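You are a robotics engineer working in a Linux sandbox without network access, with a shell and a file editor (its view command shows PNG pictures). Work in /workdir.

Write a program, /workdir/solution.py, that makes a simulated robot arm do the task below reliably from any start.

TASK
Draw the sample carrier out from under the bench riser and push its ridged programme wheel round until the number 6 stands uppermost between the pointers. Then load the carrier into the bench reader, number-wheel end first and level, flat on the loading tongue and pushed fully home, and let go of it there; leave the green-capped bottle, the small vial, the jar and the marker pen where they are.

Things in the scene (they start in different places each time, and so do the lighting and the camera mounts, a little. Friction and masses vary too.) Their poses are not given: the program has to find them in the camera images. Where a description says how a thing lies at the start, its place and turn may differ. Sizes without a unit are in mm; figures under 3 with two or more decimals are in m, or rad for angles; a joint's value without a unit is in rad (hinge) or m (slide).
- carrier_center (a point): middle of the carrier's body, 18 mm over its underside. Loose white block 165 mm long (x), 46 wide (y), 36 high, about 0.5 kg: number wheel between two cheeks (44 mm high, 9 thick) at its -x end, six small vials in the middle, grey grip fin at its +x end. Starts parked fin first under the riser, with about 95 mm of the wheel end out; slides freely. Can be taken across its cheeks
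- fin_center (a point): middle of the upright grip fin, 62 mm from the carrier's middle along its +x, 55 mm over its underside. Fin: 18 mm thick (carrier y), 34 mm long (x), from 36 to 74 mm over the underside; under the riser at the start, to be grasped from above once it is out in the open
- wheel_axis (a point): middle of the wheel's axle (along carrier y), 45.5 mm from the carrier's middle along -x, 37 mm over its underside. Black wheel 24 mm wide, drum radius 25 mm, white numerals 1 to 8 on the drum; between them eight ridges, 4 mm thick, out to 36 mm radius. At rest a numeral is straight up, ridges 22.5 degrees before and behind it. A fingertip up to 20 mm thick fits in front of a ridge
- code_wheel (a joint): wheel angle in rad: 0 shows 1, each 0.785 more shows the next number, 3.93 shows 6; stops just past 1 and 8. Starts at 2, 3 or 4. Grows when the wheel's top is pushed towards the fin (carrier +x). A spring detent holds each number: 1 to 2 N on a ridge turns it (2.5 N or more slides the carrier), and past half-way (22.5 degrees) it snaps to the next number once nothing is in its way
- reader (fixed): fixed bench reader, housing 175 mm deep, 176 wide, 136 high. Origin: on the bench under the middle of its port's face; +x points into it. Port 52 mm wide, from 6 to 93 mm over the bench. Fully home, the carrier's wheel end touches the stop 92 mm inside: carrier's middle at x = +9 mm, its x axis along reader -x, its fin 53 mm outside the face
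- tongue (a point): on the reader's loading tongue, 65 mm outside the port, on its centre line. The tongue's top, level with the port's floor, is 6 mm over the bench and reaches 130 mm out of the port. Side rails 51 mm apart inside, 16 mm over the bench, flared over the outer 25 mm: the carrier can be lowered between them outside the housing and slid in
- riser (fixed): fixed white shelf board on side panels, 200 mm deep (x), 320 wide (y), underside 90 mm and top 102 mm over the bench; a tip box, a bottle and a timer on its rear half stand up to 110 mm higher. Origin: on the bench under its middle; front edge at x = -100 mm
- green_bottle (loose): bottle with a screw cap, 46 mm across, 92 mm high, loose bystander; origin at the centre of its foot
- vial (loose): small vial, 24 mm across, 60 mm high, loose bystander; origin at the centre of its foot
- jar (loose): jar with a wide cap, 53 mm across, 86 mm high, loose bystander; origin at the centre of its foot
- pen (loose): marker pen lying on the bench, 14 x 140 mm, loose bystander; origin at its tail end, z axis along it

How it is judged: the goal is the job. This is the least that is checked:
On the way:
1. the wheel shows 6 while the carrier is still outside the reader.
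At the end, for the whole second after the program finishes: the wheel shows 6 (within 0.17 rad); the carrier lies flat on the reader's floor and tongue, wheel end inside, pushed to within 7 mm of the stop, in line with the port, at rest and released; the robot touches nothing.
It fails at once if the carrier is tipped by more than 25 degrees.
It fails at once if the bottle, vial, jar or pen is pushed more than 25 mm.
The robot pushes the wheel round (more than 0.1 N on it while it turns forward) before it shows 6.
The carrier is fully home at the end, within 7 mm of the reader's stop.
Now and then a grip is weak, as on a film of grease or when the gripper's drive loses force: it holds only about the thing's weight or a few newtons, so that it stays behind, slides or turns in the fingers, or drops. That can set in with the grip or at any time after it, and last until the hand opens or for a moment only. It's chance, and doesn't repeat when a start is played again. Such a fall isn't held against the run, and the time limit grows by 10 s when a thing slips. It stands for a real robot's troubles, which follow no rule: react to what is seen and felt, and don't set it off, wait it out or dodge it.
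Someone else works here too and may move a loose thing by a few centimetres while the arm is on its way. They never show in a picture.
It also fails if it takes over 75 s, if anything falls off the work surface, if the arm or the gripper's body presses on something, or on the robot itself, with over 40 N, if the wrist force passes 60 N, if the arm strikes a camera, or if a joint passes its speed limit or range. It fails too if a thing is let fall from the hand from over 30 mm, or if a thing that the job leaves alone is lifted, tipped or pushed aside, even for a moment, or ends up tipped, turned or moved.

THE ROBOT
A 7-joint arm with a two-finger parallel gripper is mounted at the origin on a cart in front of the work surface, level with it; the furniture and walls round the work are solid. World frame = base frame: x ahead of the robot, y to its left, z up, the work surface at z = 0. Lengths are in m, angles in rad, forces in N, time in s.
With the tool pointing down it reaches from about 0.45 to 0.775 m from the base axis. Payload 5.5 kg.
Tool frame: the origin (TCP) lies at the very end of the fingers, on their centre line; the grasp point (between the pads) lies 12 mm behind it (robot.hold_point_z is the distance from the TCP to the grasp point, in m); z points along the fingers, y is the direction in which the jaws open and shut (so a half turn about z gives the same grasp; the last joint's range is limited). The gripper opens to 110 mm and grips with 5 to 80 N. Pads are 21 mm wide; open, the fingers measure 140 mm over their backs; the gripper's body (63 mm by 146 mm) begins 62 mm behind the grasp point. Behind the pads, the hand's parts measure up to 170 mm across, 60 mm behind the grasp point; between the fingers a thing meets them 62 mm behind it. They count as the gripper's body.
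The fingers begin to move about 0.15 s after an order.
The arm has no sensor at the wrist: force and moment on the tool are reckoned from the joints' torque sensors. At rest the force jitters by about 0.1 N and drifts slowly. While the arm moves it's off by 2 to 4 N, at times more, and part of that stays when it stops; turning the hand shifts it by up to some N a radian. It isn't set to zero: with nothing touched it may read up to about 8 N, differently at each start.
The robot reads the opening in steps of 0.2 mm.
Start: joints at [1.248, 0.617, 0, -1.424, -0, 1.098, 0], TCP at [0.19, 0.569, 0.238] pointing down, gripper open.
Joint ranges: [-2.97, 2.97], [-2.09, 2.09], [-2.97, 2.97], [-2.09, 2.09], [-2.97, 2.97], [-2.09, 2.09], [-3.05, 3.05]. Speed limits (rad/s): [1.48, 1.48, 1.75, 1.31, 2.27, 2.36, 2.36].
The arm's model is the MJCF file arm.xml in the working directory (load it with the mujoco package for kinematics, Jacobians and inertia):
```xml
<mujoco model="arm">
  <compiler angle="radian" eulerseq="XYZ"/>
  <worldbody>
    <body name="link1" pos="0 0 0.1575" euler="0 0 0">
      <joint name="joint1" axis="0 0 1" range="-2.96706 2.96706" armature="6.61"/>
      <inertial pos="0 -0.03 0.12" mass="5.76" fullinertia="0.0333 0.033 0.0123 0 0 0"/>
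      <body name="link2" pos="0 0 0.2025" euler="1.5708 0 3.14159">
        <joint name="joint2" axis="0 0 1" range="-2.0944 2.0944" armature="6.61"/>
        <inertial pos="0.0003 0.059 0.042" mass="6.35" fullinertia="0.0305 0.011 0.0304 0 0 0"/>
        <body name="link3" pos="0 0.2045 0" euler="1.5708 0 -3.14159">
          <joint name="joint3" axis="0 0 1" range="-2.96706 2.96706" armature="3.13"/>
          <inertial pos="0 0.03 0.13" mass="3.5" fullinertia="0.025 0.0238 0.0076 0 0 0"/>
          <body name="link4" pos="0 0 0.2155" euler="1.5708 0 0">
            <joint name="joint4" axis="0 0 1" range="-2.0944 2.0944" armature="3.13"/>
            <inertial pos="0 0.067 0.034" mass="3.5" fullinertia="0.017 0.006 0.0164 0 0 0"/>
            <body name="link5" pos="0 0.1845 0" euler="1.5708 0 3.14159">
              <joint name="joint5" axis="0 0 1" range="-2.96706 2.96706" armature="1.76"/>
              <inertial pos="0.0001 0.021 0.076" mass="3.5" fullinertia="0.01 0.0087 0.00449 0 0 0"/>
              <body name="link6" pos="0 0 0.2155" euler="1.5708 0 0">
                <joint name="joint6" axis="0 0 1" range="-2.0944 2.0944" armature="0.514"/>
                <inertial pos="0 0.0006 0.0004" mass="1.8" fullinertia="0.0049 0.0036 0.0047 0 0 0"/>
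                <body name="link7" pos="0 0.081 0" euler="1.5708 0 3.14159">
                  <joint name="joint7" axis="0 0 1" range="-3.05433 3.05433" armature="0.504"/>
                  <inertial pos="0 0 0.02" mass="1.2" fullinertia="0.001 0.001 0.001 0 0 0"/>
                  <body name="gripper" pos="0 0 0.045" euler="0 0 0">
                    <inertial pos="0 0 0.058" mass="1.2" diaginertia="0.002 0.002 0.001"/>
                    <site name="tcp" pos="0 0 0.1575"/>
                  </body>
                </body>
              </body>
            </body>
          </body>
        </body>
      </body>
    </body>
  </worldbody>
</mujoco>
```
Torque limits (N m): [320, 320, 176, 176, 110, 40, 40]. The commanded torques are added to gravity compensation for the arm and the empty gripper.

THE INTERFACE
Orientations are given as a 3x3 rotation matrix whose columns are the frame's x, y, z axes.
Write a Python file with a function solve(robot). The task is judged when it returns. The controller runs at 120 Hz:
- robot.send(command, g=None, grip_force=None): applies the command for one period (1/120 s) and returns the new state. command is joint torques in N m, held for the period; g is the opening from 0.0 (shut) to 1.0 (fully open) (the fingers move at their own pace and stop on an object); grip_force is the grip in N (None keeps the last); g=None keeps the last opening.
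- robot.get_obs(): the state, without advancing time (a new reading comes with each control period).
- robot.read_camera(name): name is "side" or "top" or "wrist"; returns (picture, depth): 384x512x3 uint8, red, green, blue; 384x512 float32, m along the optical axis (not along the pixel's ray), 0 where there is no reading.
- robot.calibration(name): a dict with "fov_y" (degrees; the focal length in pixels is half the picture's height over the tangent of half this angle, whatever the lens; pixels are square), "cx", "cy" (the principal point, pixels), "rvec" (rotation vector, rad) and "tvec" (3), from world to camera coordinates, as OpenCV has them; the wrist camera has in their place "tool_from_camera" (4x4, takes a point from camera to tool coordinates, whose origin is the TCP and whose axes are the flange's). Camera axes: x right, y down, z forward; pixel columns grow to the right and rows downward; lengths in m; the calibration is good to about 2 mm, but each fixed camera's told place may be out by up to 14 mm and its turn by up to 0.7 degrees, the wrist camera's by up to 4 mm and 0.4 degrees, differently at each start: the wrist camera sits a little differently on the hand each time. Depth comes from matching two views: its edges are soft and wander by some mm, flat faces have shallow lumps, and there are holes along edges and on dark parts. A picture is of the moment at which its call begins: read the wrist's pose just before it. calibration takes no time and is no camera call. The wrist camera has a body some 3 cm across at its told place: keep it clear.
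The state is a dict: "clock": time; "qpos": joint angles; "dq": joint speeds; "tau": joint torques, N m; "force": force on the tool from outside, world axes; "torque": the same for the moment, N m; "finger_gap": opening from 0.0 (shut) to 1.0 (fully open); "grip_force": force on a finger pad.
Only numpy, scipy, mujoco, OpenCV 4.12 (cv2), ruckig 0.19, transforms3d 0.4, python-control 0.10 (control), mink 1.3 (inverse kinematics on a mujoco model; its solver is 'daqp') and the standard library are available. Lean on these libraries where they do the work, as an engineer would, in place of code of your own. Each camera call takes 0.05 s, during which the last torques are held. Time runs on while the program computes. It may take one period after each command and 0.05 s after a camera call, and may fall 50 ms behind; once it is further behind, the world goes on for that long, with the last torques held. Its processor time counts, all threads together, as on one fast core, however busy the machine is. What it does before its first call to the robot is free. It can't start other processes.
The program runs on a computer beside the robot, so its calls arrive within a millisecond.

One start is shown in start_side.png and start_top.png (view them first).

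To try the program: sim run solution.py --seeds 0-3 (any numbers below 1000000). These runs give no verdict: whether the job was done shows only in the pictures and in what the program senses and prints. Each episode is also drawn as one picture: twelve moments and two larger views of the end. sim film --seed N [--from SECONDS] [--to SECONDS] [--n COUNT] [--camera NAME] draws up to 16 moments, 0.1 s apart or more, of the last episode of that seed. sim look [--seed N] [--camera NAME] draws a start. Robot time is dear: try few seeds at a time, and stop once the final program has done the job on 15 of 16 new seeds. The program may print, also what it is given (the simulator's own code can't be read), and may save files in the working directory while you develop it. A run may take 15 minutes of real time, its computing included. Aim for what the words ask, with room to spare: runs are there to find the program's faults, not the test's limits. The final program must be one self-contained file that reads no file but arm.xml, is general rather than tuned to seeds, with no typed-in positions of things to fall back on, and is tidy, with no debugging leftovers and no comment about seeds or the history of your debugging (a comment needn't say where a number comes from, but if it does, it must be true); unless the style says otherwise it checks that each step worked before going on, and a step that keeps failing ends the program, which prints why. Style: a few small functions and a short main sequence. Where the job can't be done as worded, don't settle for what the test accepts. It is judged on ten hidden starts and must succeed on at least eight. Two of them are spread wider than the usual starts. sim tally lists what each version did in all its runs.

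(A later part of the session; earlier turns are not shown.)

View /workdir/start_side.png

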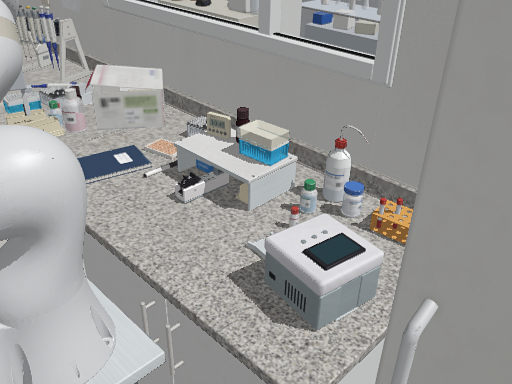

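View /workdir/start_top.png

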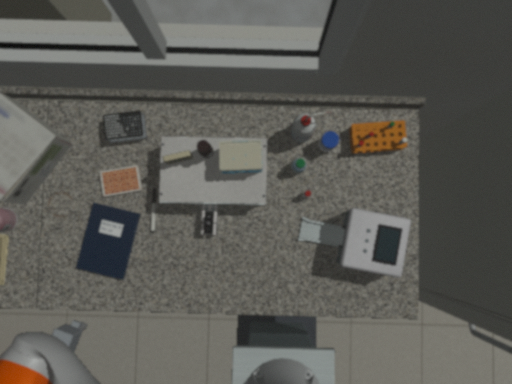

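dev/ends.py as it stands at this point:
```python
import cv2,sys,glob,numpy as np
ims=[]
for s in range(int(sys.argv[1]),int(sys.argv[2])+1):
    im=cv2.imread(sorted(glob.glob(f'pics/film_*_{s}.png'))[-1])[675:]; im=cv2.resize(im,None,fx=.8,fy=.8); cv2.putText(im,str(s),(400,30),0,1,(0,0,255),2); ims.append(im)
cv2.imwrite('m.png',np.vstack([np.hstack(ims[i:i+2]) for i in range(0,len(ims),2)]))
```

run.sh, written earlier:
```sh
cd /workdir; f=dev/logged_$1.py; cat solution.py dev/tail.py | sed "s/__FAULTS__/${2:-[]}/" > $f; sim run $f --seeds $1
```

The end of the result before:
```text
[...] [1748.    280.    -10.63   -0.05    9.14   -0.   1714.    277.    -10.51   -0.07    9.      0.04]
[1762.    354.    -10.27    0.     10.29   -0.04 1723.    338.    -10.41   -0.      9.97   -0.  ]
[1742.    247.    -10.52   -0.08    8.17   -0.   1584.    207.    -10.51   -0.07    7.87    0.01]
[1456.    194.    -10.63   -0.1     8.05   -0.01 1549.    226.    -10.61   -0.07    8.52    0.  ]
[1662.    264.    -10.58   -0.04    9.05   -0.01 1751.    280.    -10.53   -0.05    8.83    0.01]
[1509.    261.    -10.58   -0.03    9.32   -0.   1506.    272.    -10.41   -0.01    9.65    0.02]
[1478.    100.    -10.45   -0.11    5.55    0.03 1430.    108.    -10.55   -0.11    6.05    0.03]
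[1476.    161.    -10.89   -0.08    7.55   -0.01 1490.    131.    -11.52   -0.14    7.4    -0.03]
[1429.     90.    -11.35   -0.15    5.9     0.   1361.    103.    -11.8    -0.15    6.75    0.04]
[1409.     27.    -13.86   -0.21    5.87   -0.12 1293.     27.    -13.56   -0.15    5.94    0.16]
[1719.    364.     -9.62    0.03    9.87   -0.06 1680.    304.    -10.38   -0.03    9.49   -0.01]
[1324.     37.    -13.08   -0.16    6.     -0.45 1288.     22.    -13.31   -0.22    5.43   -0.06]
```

```bash
cd /workdir && for s in 304 1017; do bash dev/run.sh $s | grep -vE "drawn|printed|shows [2-5]|^[12] run"; done; sim tally | tail -2; for f in $(ls -t data/run_*.txt | head -2); do echo == $f; grep calib $f; sed -n '/shows 6/,$p' $f | cut -c1-150; done; for f in data/run_*.txt; do grep -B1 "0.0 mm short" $f | head -1; done
```

```text
seed 304: ran (51.93 s, 0.58 s of it while the program computed)
  peaks (forces smoothed over 0.04 s; joint_speed as a share of its limit): {'wrist_N': 17.1, 'joint_speed': 0.6}
    The wheel shows 6
    The carrier slipped or caught; taking it again.
    The carrier is 0.0 mm short of the stop.
    Done.
    data/run_23102060 t=50.6
seed 1017: ran (56.68 s, 0.67 s of it while the program computed)
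  peaks (forces smoothed over 0.04 s; joint_speed as a share of its limit): {'wrist_N': 17.17, 'joint_speed': 0.62}
    The wheel shows 6
    The carrier slipped or caught; taking it again.
    The carrier is 0.0 mm short of the stop.
    Done.
    data/run_23117081 t=55.3
version 22, dev/logged_1017_5540.py: 2 runs, on seeds 304,1017; peak wrist force 17 N, highest fall 0 mm, largest shift of a thing to be left alone 1 mm
The program as it stands hasn't run.
== data/run_23117081.txt
calib 0.9998233085480888 [ 3.1 -2.4  2.8 -0.1 -0.4  0.2]
>>> The wheel shows 6
22.68 move [401.3 258.3 130.  -64.4   0.    0. ] True push max 2.8 end [-0.7 -0.6  1.5] err [-0.1 -0.1  0.3] gap 38.0 []
23.27 move [401.3 258.3 200.  -64.4   0.    0. ] True push max 2.5 end [-0.5 -1.   1. ] err [-0.1 -0.1  0.3] gap 38.0 []
23.95 move [582.5  -6.7 200.   82.    0.    0. ] True push max 3.1 end [ 0.4 -0.1 -0.3] err [ 0.3 -0.  -0. ] gap 38.0 []
26.82 move [582.5  -6.7 130.   82.    0.    0. ] True push max 1.9 end [ 0.4  0.2 -1.2] err [ 0.1 -0.  -0.2] gap 38.0 []
27.76   fit v12 R [ 562.5 -154.8    0.   -97.5    0.     0. ] mis 0.0045823786711101855
27.84 move [582.5  -6.7 200.   82.    0.    0. ] True push max 1.8 end [-0.6 -0.3  0.8] err [-0.1 -0.   0.2] gap 38.0 []
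28.52 move [342.4 381.4 200.  115.6   0.    0. ] True push max 5.7 end [-0.4  1.4 -0. ] err [-0.2  0.4 -0. ] gap 38.0 []
30.74 move [342.4 381.4 105.  115.6   0.    0. ] True push max 3.3 end [ 0.9  0.8 -1.2] err [ 0.1  0.1 -0.3] gap 38.0 []
31.71   fit v13 C [367.4 329.   -0.3 115.7  -0.2   0.2] mis 0.013553042121684867
31.72 move [342.1 382.1  41.9 115.7  -0.2   0.2] True push max 1.8 end [-0.2  0.6 -1.3] err [ 0.   0.  -0.1] gap 38.0 []
33.21   fit v14 C [367.7 328.8  -0.2 115.6  -0.2   0.1] mis 0.0191659082391991
34.12   fit v15 C [367.7 328.9  -0.2 115.8  -0.2  -0. ] mis 0.012973533990659055
        in hand [59.3 -0.1 41.9 -0.1  0.1  0.2]
34.12 move [342.1 382.3  63.4 115.5   0.1   0.2] True push max 7.6 end [-0.5  0.2  7.3] err [0. 0. 1.] gap 17.7 [0.0, 0.0]
34.92   fit v16 C [367.6 328.8  20.4 115.6  -0.1   0.1] mis 0.01261506989430617
        in hand [59.3 -0.1 41.9 -0.1  0.1  0.1]
34.92 move [430.5  24.2  63.4 116.4   0.1   0.1] False push max 10.0 end [-0.3 -2.1  6.5] err [ 0.  -0.2  1. ] gap 17.7 [0.0, 0.0, 0.96]
>>> The carrier slipped or caught; taking it again.
35.70 move [354.4 332.2  42.  115.6   0.    0. ] True push max 11.3 end [ 3.4 -5.6 -6.6] err [ 1.3 -2.2 -3.5] gap 17.7 []
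37.93   fit v17 C [378.8 281.3  -0.2 115.8  -0.2   0. ] mis 0.01833283892020172
38.47 move [353.2 334.3  42.  115.8  -0.2   0. ] True push max 1.8 end [ 0.7 -1.5 -0.4] err [ 0.  -0.1 -0. ] gap 38.0 []
39.11   fit v18 C [378.8 281.4  -0.2 115.8  -0.2   0. ] mis 0.018972374502848544
40.02   fit v19 C [379.  281.3  -0.2 115.9  -0.2  -0.1] mis 0.014376443418013857
        in hand [59.1 -0.1 42.  -0.1  0.   0.1]
40.02 move [353.2 334.7  63.5 115.6   0.    0.1] True push max 8.6 end [-0.5 -0.5  6.4] err [ 0. -0.  1.] gap 17.7 [0.0, 0.0]
40.88   fit v20 C [378.7 281.6  20.3 115.8  -0.2  -0. ] mis 0.012238269241923323
        in hand [59.1 -0.1 42.  -0.1  0.2  0.1]
40.88 move [430.6  24.1  63.5 116.4   0.2   0.1] True push max 7.5 end [ 0.5 -1.4  5.8] err [ 0.1 -0.3  0.9] gap 17.7 [0.0, 0.0, 0.0, 0.0, 0.0, 0.0, 0
44.32 move [502.1  -7.3  63.5 116.4   0.2   0.1] True push max 7.9 end [ 1.8 -0.8  5.1] err [ 0.3 -0.1  0.9] gap 17.7 [0.0, 0.0, 0.0, 0.0]
45.59   fit v21 C [528.2 -60.1  20.7 116.4   0.   -0. ] mis 0.013100184672206833
        in hand [59.   0.  41.9 -0.1  0.2  0.1]
45.59 move [502.   -7.5  63.4 116.4   0.2   0.1] True push max 6.7 end [-0.5  0.4  5.5] err [ 0.1 -0.   0.9] gap 17.7 []
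45.73 move [540.9 -26.3  63.4  99.4   0.2   0.1] True push max 7.0 end [ 0.6 -0.1  5.7] err [ 0.1 -0.   0.9] gap 17.7 [0.0, 0.0, 0.0, 0.0, 0.0, 0.0, 0
47.62 move [579.5 -25.1  63.4  82.4   0.2   0.1] True push max 6.5 end [ 0.6 -0.   5.5] err [0.1 0.  0.9] gap 17.7 [0.0, 0.0, 0.0, 0.0, 0.0, 0.0, 0.0,
49.34 move [579.5 -25.1  53.9  82.4   0.2   0.1] True push max 8.2 end [ 0.  -0.1  5.5] err [ 0.2 -0.1  2.8] gap 17.7 [0.0, 0.0]
49.85 move [579.5 -25.1  47.9  82.4   0.2   0.1] True push max 5.9 end [0.7 0.2 0.2] err [ 0.2 -0.  -0.2] gap 17.7 []
50.68 move [ 569.6 -100.4   48.1   82.5   -0.     0.1] True push max 5.4 end [-0.6 -4.7 -0. ] err [-0.2 -1.7 -0. ] gap 17.7 [0.0, 0.0, 0.0, 0.0, 0.0, 
51.97 move [ 567.4 -117.2   48.1   82.5   -0.     0.1] False push max 17.7 end [ -1.5 -14.7   0. ] err [-0.4 -5.7 -0.1] gap 17.7 []
53.39 move [ 568.5 -105.3  130.    82.6   -0.1    0. ] True push max 2.7 end [-1.  -0.   1.1] err [-0.1  0.   0.2] gap 38.0 []
54.12 move [582.   -6.1 130.   82.5   0.    0. ] True push max 3.1 end [0.6 0.9 0.2] err [ 0.1  0.3 -0. ] gap 38.0 []
55.12   fit v23 C [ 560.8 -164.1    6.3   82.6    0.5    0.1] mis 0.009962049335863378
>>> The carrier is 0.0 mm short of the stop.
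>>> Done.
== data/run_23102060.txt
calib 1.0036789819829233 [ 3.2  1.4  2.   0.2 -0.  -0.1]
>>> The wheel shows 6
24.78 move [403.6 199.6 130.  -98.8   0.    0. ] True push max 2.9 end [-0.9 -0.2  1.4] err [-0.1 -0.   0.3] gap 38.0 []
25.38 move [403.6 199.6 200.  -98.8   0.    0. ] True push max 2.9 end [-0.9  0.2  1.2] err [-0.1 -0.1  0.3] gap 38.0 []
26.06 move [443.9 -35.3 200.   81.6   0.    0. ] True push max 1.9 end [ 0.3 -0.2 -0. ] err [ 0.1 -0.1 -0. ] gap 38.0 []
28.57 move [443.9 -35.3 130.   81.6   0.    0. ] True push max 3.2 end [ 1.  -0.2 -1.8] err [ 0.1 -0.  -0.3] gap 38.0 []
29.50   fit v13 R [ 421.6 -184.5    0.   -98.8    0.     0. ] mis 0.003139060374594538
29.53 move [443.9 -35.3 200.   81.6   0.    0. ] True push max 3.5 end [-0.8 -0.2  1.2] err [-0.1 -0.   0.3] gap 38.0 []
30.22 move [424.4 334.5 200.   81.2   0.    0. ] True push max 6.7 end [ 0.9  1.8 -0.4] err [ 0.2  0.6 -0.1] gap 38.0 []
32.08 move [424.4 334.5 105.   81.2   0.    0. ] True push max 2.9 end [ 0.7  0.2 -1.2] err [ 0.1  0.1 -0.3] gap 38.0 []
33.05   fit v14 C [415.7 277.2  -0.3  81.2  -0.2  -0.2] mis 0.011991313379284298
33.06 move [424.5 335.4  41.9  81.2  -0.2  -0.2] True push max 1.8 end [ 0.   0.4 -1.3] err [ 0.   0.  -0.1] gap 38.0 []
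34.50   fit v15 C [415.6 277.2  -0.2  81.2  -0.2   0. ] mis 0.017803848924565196
35.42   fit v16 C [415.5 277.1  -0.2  81.1  -0.2   0.1] mis 0.013282107574094402
        in hand [59.1  0.1 41.8  0.1  0.  -0.3]
35.42 move [424.6 335.6  63.3  81.3   0.   -0.3] False push max 7.0 end [0.  0.5 6.8] err [0.1 0.1 0.6] gap 17.7 [0.53]
>>> The carrier slipped or caught; taking it again.
35.73 move [424.7 335.5  42.   81.2   0.    0. ] False push max 12.7 end [ 1.2  1.  -8. ] err [ 0.   0.1 -3.8] gap 17.7 []
36.97   fit v17 C [415.3 277.2  -0.2  81.3  -0.2   0.1] mis 0.017717734344720668
37.52 move [424.3 335.4  42.   81.3  -0.2   0.1] True push max 1.5 end [ 0.5 -0.2 -0.8] err [ 0. -0. -0.] gap 38.0 []
37.99   fit v18 C [415.4 277.2  -0.2  81.3  -0.2   0.1] mis 0.016199537156081256
38.92   fit v19 C [415.3 277.2  -0.2  81.2  -0.2   0.2] mis 0.01331352808494251
        in hand [59.1  0.1 42.   0.1 -0.  -0.1]
38.92 move [424.2 335.6  63.5  81.4  -0.   -0.1] True push max 7.4 end [-0.5 -0.4  6.4] err [-0. -0.  1.] gap 17.7 [0.0, 0.0]
39.72   fit v20 C [415.3 277.3  20.4  81.3  -0.1   0.1] mis 0.012881915772089183
        in hand [59.1  0.  42.   0.1  0.1 -0.2]
39.72 move [463.2  86.   63.5  81.3   0.1  -0.2] True push max 6.8 end [ 0.  -1.4  5.5] err [ 0.  -0.2  0.9] gap 17.7 [0.0, 0.0, 0.0, 0.0, 0.0, 0.0, 0
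42.53 move [444.9 -32.6  63.5  81.3   0.1  -0.2] True push max 8.0 end [-0.3 -1.3  5. ] err [-0.  -0.3  0.9] gap 17.7 [0.0, 0.0, 0.0, 0.0, 0.0, 0.0, 0
44.17   fit v21 C [436.  -90.8  20.7  81.2   0.1   0.1] mis 0.011732305150096392
        in hand [59.   0.1 42.   0.2  0.1 -0.2]
44.17 move [444.8 -32.7  63.5  81.4   0.1  -0.2] True push max 5.8 end [-0.2  0.3  5.1] err [-0.  -0.1  0.9] gap 17.7 []
44.36 move [444.8 -32.7  54.   81.4   0.1  -0.2] True push max 7.9 end [0.1 0.2 5. ] err [ 0.1 -0.1  2.7] gap 17.7 [0.0, 0.0]
44.87 move [444.8 -32.7  48.   81.4   0.1  -0.2] True push max 5.5 end [ 0.4 -0.1 -1.5] err [ 0.1 -0.1 -0.1] gap 17.7 []
45.70 move [ 429.8 -130.2   48.    81.4   -0.    -0.1] True push max 5.7 end [-0.7 -4.5 -0. ] err [-0.4 -1.8 -0.1] gap 17.7 [0.0, 0.0, 0.0, 0.0, 0.0, 
47.31 move [ 427.2 -147.    48.    81.4   -0.    -0.1] False push max 17.2 end [ -1.9 -14.2  -0.1] err [-0.6 -5.3 -0.1] gap 17.7 []
48.70 move [ 428.7 -135.1  130.    81.3   -0.2    0. ] True push max 4.1 end [-1.3  0.   1.5] err [-0.2  0.1  0.4] gap 38.0 []
49.42 move [444.4 -36.2 130.   81.2   0.    0. ] True push max 4.8 end [0.5 2.1 0.1] err [0.1 0.5 0. ] gap 38.0 []
50.42   fit v23 C [ 419.4 -193.5    6.4   81.1    0.6    0.1] mis 0.012284431845027168
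>>> The carrier is 0.0 mm short of the stop.
>>> Done.
45.05   fit v23 C [ 584.7 -209.3    6.3   81.1    0.5    0. ] mis 0.00761307657859382
39.30   fit v19 C [ 584.6 -209.4    6.3   81.     0.6   -0.3] mis 0.009672455484721917
39.56   fit v20 C [ 585.  -209.4    6.3   81.3    0.6   -0.1] mis 0.007507175977036874
37.43   fit v17 C [ 412.3 -196.5    6.5   82.3    0.5    0.2] mis 0.00962360992301112
41.83   fit v21 C [ 562.2 -168.1    6.1   95.4    1.     0.4] mis 0.006074240719910012
40.38   fit v22 C [ 561.4 -168.7    6.4   95.2    0.6    0.3] mis 0.0078971119133574
40.67   fit v18 C [ 600.2 -216.2    6.5   83.     0.6    0.3] mis 0.006855373728438744
47.53   fit v20 C [ 622.8 -126.6    6.4   85.2    0.6    0.1] mis 0.009836798569192935
54.26   fit v23 C [ 417.  -181.     6.6   97.9    0.9   -0.2] mis 0.009496868054152355
50.42   fit v23 C [ 419.4 -193.5    6.4   81.1    0.6    0.1] mis 0.012284431845027168
55.12   fit v23 C [ 560.8 -164.1    6.3   82.6    0.5    0.1] mis 0.009962049335863378
```

```bash
cd /workdir && awk 'length>100' solution.py; python -m pyflakes solution.py 2>&1 | head; wc -l solution.py; sed -n 20,85p solution.py; sed -n '/^def swept_gap/,/^def cheek_grip/p' solution.py; sed -n '/^def draw_out/,/^def turn_wheel/p;/^def take_fin/,/^def load/p' solution.py
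```

```text
1005 solution.py
# ---------------------------------------------------------------- geometry

def pose(x=0., y=0., z=0., yaw=0., pitch=0., roll=0.):
    T = np.eye(4)
    T[:3, :3] = Rotation.from_euler('ZYX', [yaw, pitch, roll]).as_matrix()
    T[:3, 3] = x, y, z
    return T


def coords(T):
    """x, y, z, yaw, pitch, roll of a pose."""
    return np.r_[T[:3, 3], Rotation.from_matrix(T[:3, :3]).as_euler('ZYX')]


def level(T, z=0.):
    """The same place and heading, level at height z."""
    x, y, _, yaw, _, _ = coords(T)
    return pose(x, y, z, yaw)


def apply(T, points):
    return points @ T[:3, :3].T + T[:3, 3]


def distance(A, B):
    return np.linalg.norm(A[:3, 3] - B[:3, 3])


def wrist_place(hand):
    """Where in the bench plane the arm's wrist is, as x + iy."""
    return complex(*(hand[:2, 3] + WRIST_HEIGHT * hand[:2, 2]))


def within_reach(hand, radius):
    """A hand pose, moved away from the base if the wrist is within the radius."""
    wrist = wrist_place(hand)
    shift = wrist * max(radius / abs(wrist) - 1, 0)
    return pose(shift.real, shift.imag) @ hand


inv = np.linalg.inv
TURN_OVER = np.diag([1., -1., -1., 1.])

WANTED_NUMBER = 6
HALF_LENGTH, HALF_WIDTH = .0825, .023               # carrier
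WHEEL_X, DRUM_TOP = -.0455, .062
FULL_GAP, CHEEK_GAP, FIN_GAP = .11, .046, .018
CHEEK_OPENING, FIN_OPENING = CHEEK_GAP + .022, FIN_GAP + .02
UPRIGHT_FIN_GRIP = pose(.059, 0, .042)              # hand in the carrier's frame
WHEEL_VIEW = pose(WHEEL_X - .032, 0, .082, np.pi)
CARRY_HEIGHT = .0215                                # over the rails, under the port's top
PORT_LIP = .004                                     # the port's frame stands out of the face
HOME = pose(.009, 0, .006, np.pi)                   # carrier in the reader's frame
TONGUE_VIEW = pose(-.15, 0, .13, np.pi)             # hand in the reader's frame
TRAVEL_HEIGHT = .2
WRIST_HEIGHT = .2835                                # from the fingertips to the wrist's centre
MIN_RADIUS, MAX_RADIUS = .421, .77                  # how near and how far the wrist can go
LOW = .008                                          # anything higher is an obstacle
ATTEMPTS = 4

# Hand stiffness along x, y, z (N/m) and about them (N m/rad).
STIFF = np.array([6000, 6000, 6000, 250, 250, 120.])
SLIDING = np.array([4000, 4000, 800, 25, 25, 120.])
SEATING = np.array([2500, 700, 2000, 40, 40, 12.])
YIELDING = np.array([2500, 2500, 2000, 40, 4, 40.])

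def swept_gap(scene, hand, heading, grip, opening):
    """How far the carrier, the fingers and the gripper's body keep from the things mapped."""
    gap = np.inf
    for points, underside in ((CARRIER_OUTLINE - grip[0, 3], LOW),
                              (np.array([1j, -1j]) * (opening / 2 + .015), grip[2, 3] - .003),
                              (HAND_OUTLINE + .075 * grip[0, 2], grip[2, 3] + .068)):
        gap = np.minimum(gap, scene.clearance(underside)(hand + points * heading).min(2))
        scene.arm.tick()
    return gap


def leg_cost(scene, start, end, grip, lifted):
    """How long and how tight a leg is; inf if it meets an obstacle or leaves the arm's reach."""
    hand, heading = sweep(start, end, grip)
    body = hand + (CARRIER_OUTLINE - grip[0, 3]) * heading
    gap = swept_gap(scene, hand, heading, grip, FIN_GAP if lifted else CHEEK_OPENING)
    for places in (body, hand + (HAND_OUTLINE + .09 * grip[0, 2]) * heading):
        gap = np.minimum(gap, housing_gap(scene, places).min(2))
        scene.arm.tick()
    to_tongue = tongue_gap(scene, body).min(2)
    length = (abs(hand[-1] - hand[0]) + abs(np.angle(heading[-1] / heading[0])) / 5)[:, 0]
    if lifted:
        # A carrier that slips while it is askew over the rails comes to lie badly.
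        askew = abs(seen_from(scene.reader, body).imag).max(2) - HALF_WIDTH - .003
        risk = 1 + 12 * (to_tongue == 0) * np.clip(askew / .02, 0, 1)
    else:
        gap, risk = np.minimum(gap, to_tongue), .2
    risk = risk + 15 * np.maximum(1 - gap / ROOM, 0) ** 2
    cost = length * risk.mean(0) + 3 * np.maximum(1 - gap / .014, 0).max(0)
    wrist = (hand + WRIST_HEIGHT * grip[0, 2] * heading)[..., 0]
    blocked = (gap < np.minimum(gap[0], .002)) | (abs(wrist) < MIN_RADIUS - .003)
    return np.where(blocked.any(0), np.inf, cost)


def way_in(scene):
    """Poses of the carrier that end where it can be lowered between the rails.

    That is just outside the port if there is room. If something stands too close behind the
    tongue, the wheel end is put into the port at a slant and the fin end is then swung in.
    """
    def nose_at(depth, side=0., slant=0.):
        return scene.reader @ pose(depth, side, HOME[2, 3], np.pi + slant) @ pose(HALF_LENGTH)

    def slanted(slant, widening, first_slant):
        """The slant may use up this much of the 6 mm by which the port is wider."""
        depth = min(widening / np.tan(abs(slant)) - PORT_LIP, .022)
        side = (depth + PORT_LIP + HALF_WIDTH * np.sin(abs(slant))) * np.tan(slant) / 2
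        outside = -2 * PORT_LIP - HALF_WIDTH * np.sin(abs(first_slant))
        return [nose_at(outside, 0, first_slant), nose_at(depth, side, slant), nose_at(depth)]

    def room(ways):
        spots = np.array([[spot_of(T) for T in way[:1] + way] for way in ways])
        places, yaws = spots[..., 0], spots[..., 1].real
        legs = sweep((places[:, :-1].ravel(), yaws[:, :-1].ravel()),
                     (places[:, 1:].ravel(), yaws[:, 1:].ravel()), UPRIGHT_FIN_GRIP, 6)
        gap = swept_gap(scene, *legs, UPRIGHT_FIN_GRIP, FIN_GAP)
        return gap.min(0).reshape(len(ways), -1).min(1)

    gaps = np.array([.012, .01, .008, .006])
    ways = [[nose_at(-gap)] for gap in gaps]
    scores = np.minimum(room(ways), 2 * (gaps - PORT_LIP))
    if scores.max() < .01:
        for widening in (.002, .0045):
            more = [slanted(slant, widening, factor * slant) for factor in (1, 1.5, 2, 2.6)
                    for slant in np.radians([6, -6, 9, -9, 13, -13, 17, -17])]
            ways, scores = ways + more, np.r_[scores, np.minimum(room(more), .012) - widening / 2]
    if scores.max() < .002:
        raise Failure("something stands too close to the reader's tongue")
    return ways[scores.argmax()]


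def fin_grip(scene, first):
    """The grip on the fin with which the carrier can be taken from a first pose to the stop.
    Where that is too near the base, the hand leans towards the reader; the jaws stay level."""
    for lean in np.radians(np.arange(0, 23, 2)):
        # The grip also moves up the fin, which keeps the camera over the housing.
        grip = pose(z=.012 + .03 * lean) @ UPRIGHT_FIN_GRIP @ pose(pitch=-lean) @ pose(z=-.012)
        track = np.linspace(wrist_place(first @ grip), wrist_place(scene.reader @ HOME @ grip), 10)
        if abs(track).min() > MIN_RADIUS - .002:
            return grip
    raise Failure("the reader's tongue is too near the base of the arm")


def route(scene, start, end, grip, lifted):
    """One or two level poses for the carrier on its way from start to end. It gets to the first
    in the given grip, slid or lifted, and goes on from there lifted by the fin."""
    out, side, turn = (a.ravel() for a in np.meshgrid(
        np.arange(0, .44, .03), np.arange(-6, 7) * .025, np.radians([-50, -30, -15, 0, 15])))
    place, yaw = spot_of(end)
    places, yaws = place + (out + 1j * side) * np.exp(1j * yaw), yaw + turn
    places, yaws = np.append(places, spot_of(start)[0]), np.append(yaws, spot_of(start)[1])
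    fin = places + wrist_place(scene.grip) * np.exp(1j * yaws)
    usable = (abs(fin) > MIN_RADIUS) & (np.pi - np.angle(np.exp(1j * yaws) / fin) < 2.9)
    places, yaws = places[usable], yaws[usable]
    there = leg_cost(scene, spot_of(start), (places, yaws), grip, lifted)
    if not lifted:
        there += working_cost(scene, places, yaws)
    onward = leg_cost(scene, (places, yaws), spot_of(end), scene.grip, True)
    if min(np.isfinite(there).sum(), np.isfinite(onward).sum()) == 0:
        raise Failure('there is no clear way to the reader')
    best = [(there + onward).argmin()]
    # Routes with a second stop are too many to try, so a sample of them is.
    draw = np.random.default_rng(0).choice
    a, b = (draw(len(cost), 700, p=1 / cost.clip(.3) / np.sum(1 / cost.clip(.3)))
            for cost in (there, onward))
    longer = there[a] + onward[b] + .3 + leg_cost(
        scene, (places[a], yaws[a]), (places[b], yaws[b]), scene.grip, True)
    if longer.min() < (there + onward).min():
        best = [a[longer.argmin()], b[longer.argmin()]]
    elif np.isinf(there + onward).all():
        raise Failure('there is no clear way to the reader')
    return [pose(places[i].real, places[i].imag, 0, yaws[i]) for i in best]


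def working_cost(scene, places, yaws):
    """How ill suited spots are for turning the wheel and then taking the fin."""
    fin, wheel = (places + wrist_place(T) * np.exp(1j * yaws) for T in (scene.grip, WHEEL_VIEW))
    spare_reach = np.minimum(abs(fin), abs(wheel)) - MIN_RADIUS
    body = wheel[:, None] + HAND_OUTLINE * np.exp(1j * yaws[:, None])
    gap = np.minimum(scene.clearance(.125)(body), housing_gap(scene, body)).min(1)
    return np.where((spare_reach > .015) & (gap > .02), 1.5 * (.05 - spare_reach).clip(0), np.inf)


def cheek_grip(scene):
def draw_out(arm, scene):
    """Slide the carrier by its cheeks from under the riser to a spot near the reader."""
    arm.opening = CHEEK_OPENING
    for _ in range(ATTEMPTS):
        hover(arm, scene, pose(-.06, 0, .085, np.pi))
        grip = cheek_grip(scene)
        pulled, clear = drawn_out(scene, grip)
        way = way_in(scene)
        scene.grip = fin_grip(scene, way[-1])
        stop = route(scene, pulled, way[0], grip, lifted=False)[0] if clear else pulled
        arm.go(level(scene.carrier @ grip, .08))
        if close_on(arm, scene, grip, CHEEK_GAP):
            arm.stiffness = SLIDING
            holding = scene.watch(scene.snap(), CHEEK_GAP)
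            if arm.move(pulled @ grip, .11, 30, holding):
                arm.move(stop @ grip, .11, 30, holding)
            scene.carrier = level(arm.hand @ inv(grip))
        let_go(arm, CHEEK_OPENING)
        arm.rise(.085)
        scene.find_carrier()
        x, y, _, yaw, _, _ = coords(inv(stop) @ scene.carrier)
        if clear and np.hypot(x, y) < .012 and abs(yaw) < .1:
            return
        print('The carrier is not out yet; taking it again.')
    raise Failure('the carrier could not be drawn out')


def turn_wheel(arm, scene):
def take_fin(arm, scene):
    """Grip the fin. A carrier that lies tilted may be leaning on a finger and would fall over
    if the hand left it, so that is gripped afresh where it is."""
    scene.grip = fin_grip(scene, scene.carrier if between_rails(scene) else way_in(scene)[-1])
    x, y, z, _, pitch, _ = coords(inv(arm.hand) @ scene.carrier @ scene.grip)
    tilted = scene.carrier[2, 2] < np.cos(.04)
    if tilted and abs(x) < .028 and abs(y) < .012 and z > -.032:
        arm.move(arm.hand @ pose(x, 0, z, 0, pitch), .04, 12)
        arm.set_gap(0)
        scene.carrier = arm.hand @ inv(scene.grip)
        return abs(arm.gap - FIN_GAP) < .003
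    if arm.opening != FIN_OPENING:
        arm.set_gap(FIN_OPENING)
    if np.hypot(x, y) > .008 or z < -.03:
        above = pose(z=.063) @ scene.grip
        arm.rise(above[2, 3])
        if between_rails(scene):
            arm.go(scene.carrier @ above)
        else:
            hover(arm, scene, above)
    return close_on(arm, scene, scene.grip, FIN_GAP)


def carry(arm, scene):
    """Lift the held carrier just over the rails and lower it between them."""
    way = way_in(scene)
    stops, landing = route(scene, scene.carrier, way[0], scene.grip, lifted=True), way[-1]
    for goals, speed in (([scene.carrier], .05), (stops + way[:1], .1), (way, .025)):
        grip, holding = scene.grip_seen()
        for goal in goals:
            if not (holding and arm.move(level(goal, CARRY_HEIGHT) @ grip, speed, 22, holding)):
                return False
    arm.stiffness = SEATING
    if arm.move(landing @ pose(z=.006) @ grip, .025, 15, holding):
        arm.move(landing @ grip, .01, 15)
    scene.carrier = arm.hand @ inv(grip)
    return between_rails(scene)


def push_home(arm, scene):
    """Slide the held carrier along the tongue to the stop, or as far as a leaning hand can."""
    arm.stiffness = SEATING
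    holding = scene.watch(scene.snap(), FIN_GAP)
    grip, home = inv(level(scene.carrier, HOME[2, 3])) @ arm.hand, scene.reader @ HOME
    lean = -grip[0, 2]
    if lean > .09:                                  # the gripper's body would meet the housing
        arm.move(home @ pose(.08 * lean) @ grip, .07, 25, holding)
    elif (distance(home, scene.carrier) < .008
          or arm.move(home @ pose(.005) @ grip, .07, 25, holding)):
        arm.move(home @ pose(-.012) @ grip, .012, 17)
    scene.carrier = arm.hand @ inv(grip)


def set_down(arm, scene):
    """Lower a badly held carrier until it rests, and ease the fingers off the fin."""
    if abs(arm.gap - FIN_GAP) < .003:
        arm.stiffness = YIELDING
        arm.move(level(arm.hand @ inv(scene.grip)) @ scene.grip, .015, 12)
    if arm.opening == 0:
        scene.carrier = arm.hand @ inv(scene.grip)
    let_go(arm, max(arm.opening, FIN_GAP + .008))


def load(arm, scene):
```

```bash
cd /workdir && md5sum solution.py && sim run solution.py --seeds 400-403 | grep -vE "drawn|printed|shows [2-5]"; sim tally | tail -1
```

```text
33164bd8a429a4d1f9c673f77f7471be  solution.py
seed 400: ran (40.36 s, 0.34 s of it while the program computed)
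  peaks (forces smoothed over 0.04 s; joint_speed as a share of its limit): {'wrist_N': 17.26, 'joint_speed': 0.63}
    The wheel shows 6
    The carrier is 0.0 mm short of the stop.
    Done.
seed 401: ran (43.04 s, 0.37 s of it while the program computed)
  peaks (forces smoothed over 0.04 s; joint_speed as a share of its limit): {'wrist_N': 16.88, 'joint_speed': 0.71}
    The carrier is not out yet; taking it again.
    The wheel shows 6
    The carrier is 0.0 mm short of the stop.
    Done.
seed 402: ran (51.52 s, 0.57 s of it while the program computed)
  peaks (forces smoothed over 0.04 s; joint_speed as a share of its limit): {'wrist_N': 17.29, 'joint_speed': 0.6}
    The wheel shows 6
    The carrier slipped or caught; taking it again.
    The carrier is 0.0 mm short of the stop.
    Done.
seed 403: ran (41.98 s, 0.34 s of it while the program computed)
  peaks (forces smoothed over 0.04 s; joint_speed as a share of its limit): {'wrist_N': 17.27, 'joint_speed': 0.63}
    The wheel shows 6
    The carrier is 0.0 mm short of the stop.
    Done.
4 run
version 23, solution.py as it stands: 4 runs, on seeds 400-403; peak wrist force 17 N, highest fall 0 mm, largest shift of a thing to be left alone 1 mm
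```

```bash
cd /workdir && sim run solution.py --seeds 404-407 | grep -vE "drawn|printed|shows [2-5]"; sim tally | tail -1; python dev/ends.py 400 407
```

View /workdir/m.png

```text
seed 404: ran (46.38 s, 0.34 s of it while the program computed)
  peaks (forces smoothed over 0.04 s; joint_speed as a share of its limit): {'wrist_N': 17.41, 'joint_speed': 0.61}
    The wheel shows 6
    The carrier is 0.0 mm short of the stop.
    Done.
seed 405: ran (51.38 s, 0.5 s of it while the program computed)
  peaks (forces smoothed over 0.04 s; joint_speed as a share of its limit): {'wrist_N': 17.1, 'joint_speed': 0.61}
    The wheel shows 6
    The carrier slipped or caught; taking it again.
    The carrier is 0.0 mm short of the stop.
    Done.
seed 406: ran (46.04 s, 0.33 s of it while the program computed)
  peaks (forces smoothed over 0.04 s; joint_speed as a share of its limit): {'wrist_N': 17.34, 'joint_speed': 0.63}
    The wheel shows 6
    The carrier is 0.0 mm short of the stop.
    Done.
seed 407: ran (52.73 s, 0.3 s of it while the program computed)
  peaks (forces smoothed over 0.04 s; joint_speed as a share of its limit): {'wrist_N': 17.19, 'joint_speed': 0.71}
    The wheel shows 6
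    The carrier is 20.7 mm short of the stop.
    The carrier is 0.0 mm short of the stop.
    Done.
4 run
version 23, solution.py as it stands: 8 runs, on seeds 400-407; peak wrist force 17 N, highest fall 0 mm, largest shift of a thing to be left alone 1 mm
```

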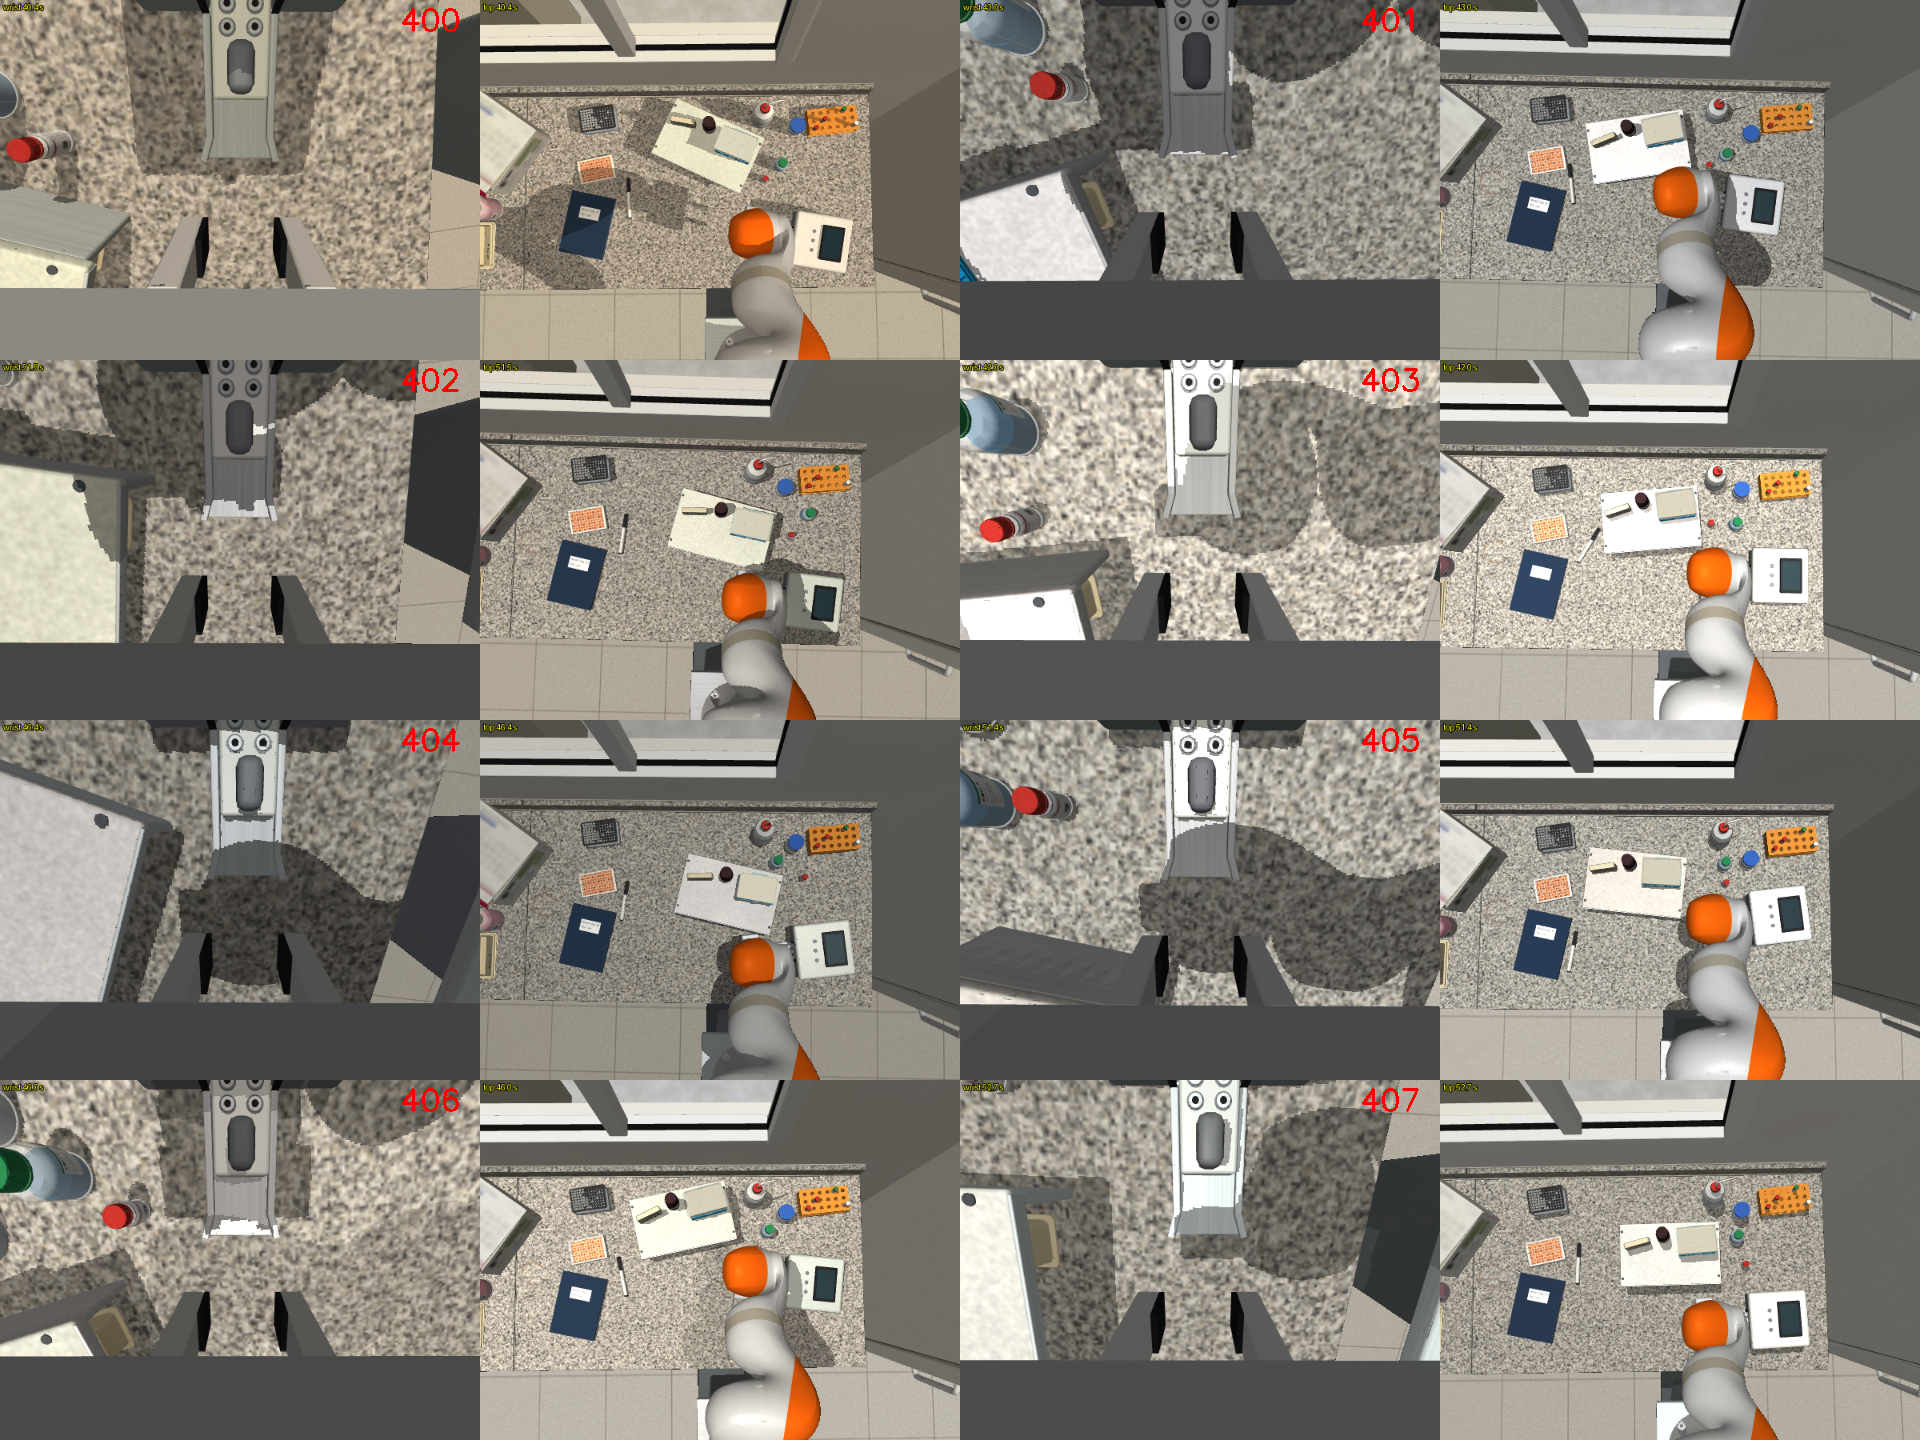

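```bash
cd /workdir && sim run solution.py --seeds 408-411 | grep -vE "drawn|printed|shows [2-5]"; sim tally | tail -1
```

```text
seed 408: ran (47.5 s, 0.38 s of it while the program computed)
  peaks (forces smoothed over 0.04 s; joint_speed as a share of its limit): {'wrist_N': 17.16, 'joint_speed': 0.6}
    The wheel shows 6
    The carrier is 0.0 mm short of the stop.
    Done.
seed 409: ran (55.53 s, 0.66 s of it while the program computed)
  peaks (forces smoothed over 0.04 s; joint_speed as a share of its limit): {'wrist_N': 16.96, 'joint_speed': 0.72}
    The carrier is not out yet; taking it again.
    The wheel shows 6
    The carrier slipped or caught; taking it again.
    The carrier is 0.0 mm short of the stop.
    Done.
seed 410: ran (42.63 s, 0.33 s of it while the program computed)
  peaks (forces smoothed over 0.04 s; joint_speed as a share of its limit): {'wrist_N': 17.36, 'joint_speed': 0.61}
    The wheel shows 6
    The carrier is 0.0 mm short of the stop.
    Done.
seed 411: ran (48.07 s, 0.41 s of it while the program computed)
  peaks (forces smoothed over 0.04 s; joint_speed as a share of its limit): {'wrist_N': 17.38, 'joint_speed': 0.64}
    The carrier is not out yet; taking it again.
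    The wheel shows 6
    The carrier is 0.0 mm short of the stop.
    Done.
4 run
version 23, solution.py as it stands: 12 runs, on seeds 400-411; peak wrist force 17 N, highest fall 0 mm, largest shift of a thing to be left alone 1 mm
```

```bash
cd /workdir && sim run solution.py --seeds 412-415 | grep -vE "drawn|printed|shows [2-5]"; sim tally | tail -1; md5sum solution.py; python dev/ends.py 408 415
```

View /workdir/m.png

```text
seed 412: ran (40.18 s, 0.38 s of it while the program computed)
  peaks (forces smoothed over 0.04 s; joint_speed as a share of its limit): {'wrist_N': 17.21, 'joint_speed': 0.62}
    The wheel shows 6
    The carrier is 0.0 mm short of the stop.
    Done.
seed 413: ran (43.18 s, 0.28 s of it while the program computed)
  peaks (forces smoothed over 0.04 s; joint_speed as a share of its limit): {'wrist_N': 17.17, 'joint_speed': 0.59}
    The wheel shows 6
    The carrier is 0.0 mm short of the stop.
    Done.
seed 414: ran (44.19 s, 0.32 s of it while the program computed)
  peaks (forces smoothed over 0.04 s; joint_speed as a share of its limit): {'wrist_N': 17.35, 'joint_speed': 0.61}
    The wheel shows 6
    The carrier is 0.0 mm short of the stop.
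    Done.
seed 415: ran (44.16 s, 0.32 s of it while the program computed)
  peaks (forces smoothed over 0.04 s; joint_speed as a share of its limit): {'wrist_N': 17.04, 'joint_speed': 0.62}
    The wheel shows 6
    The carrier is 0.0 mm short of the stop.
    Done.
4 run
version 23, solution.py as it stands: 16 runs, on seeds 400-415; peak wrist force 17 N, highest fall 0 mm, largest shift of a thing to be left alone 1 mm
33164bd8a429a4d1f9c673f77f7471be  solution.py
```

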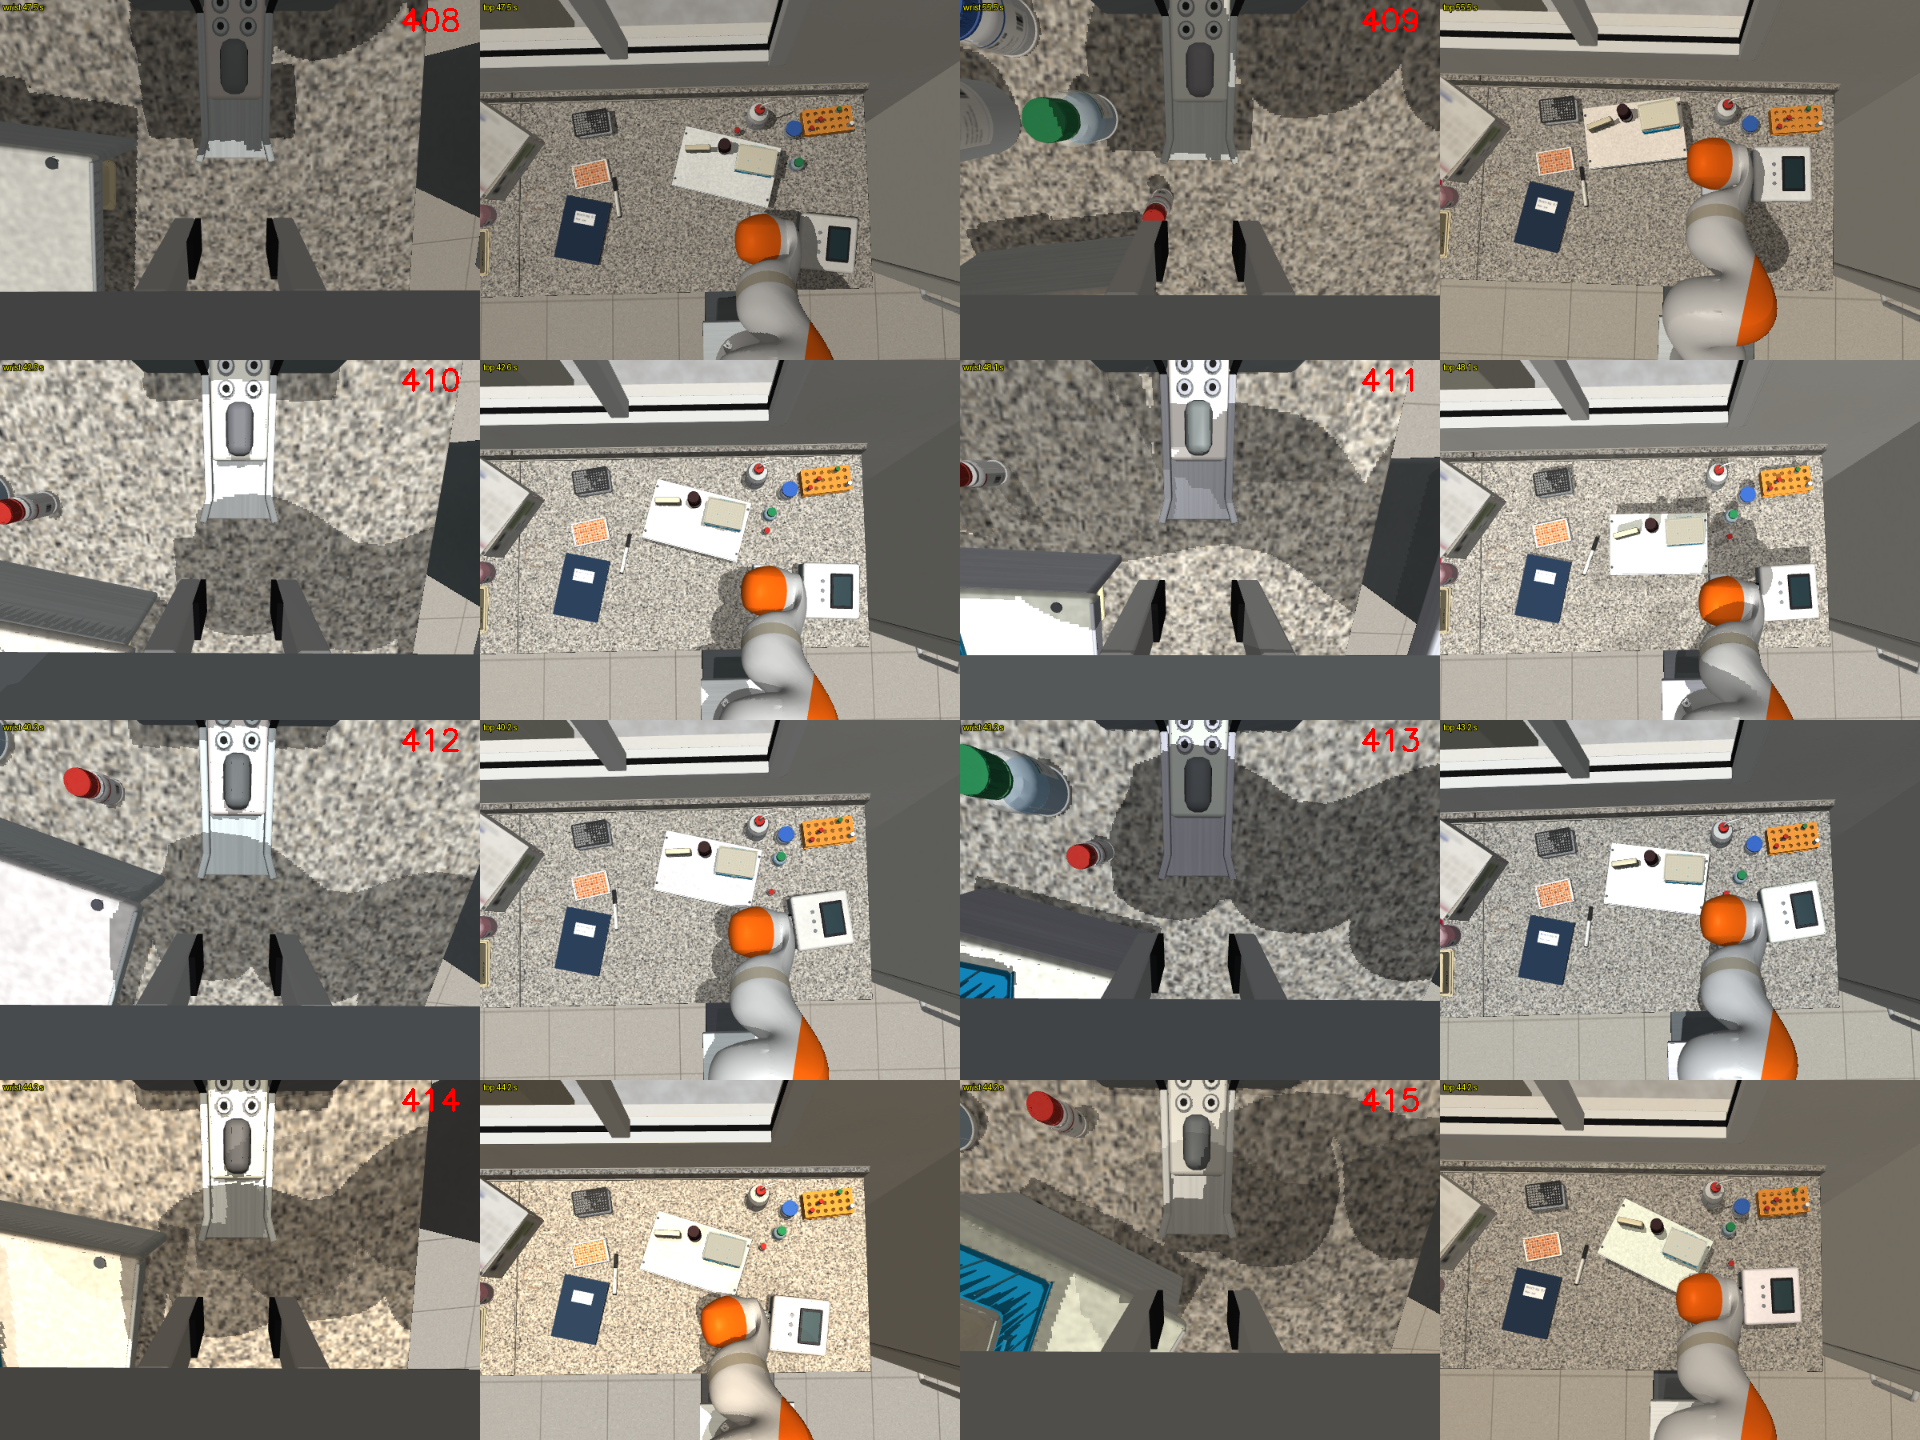

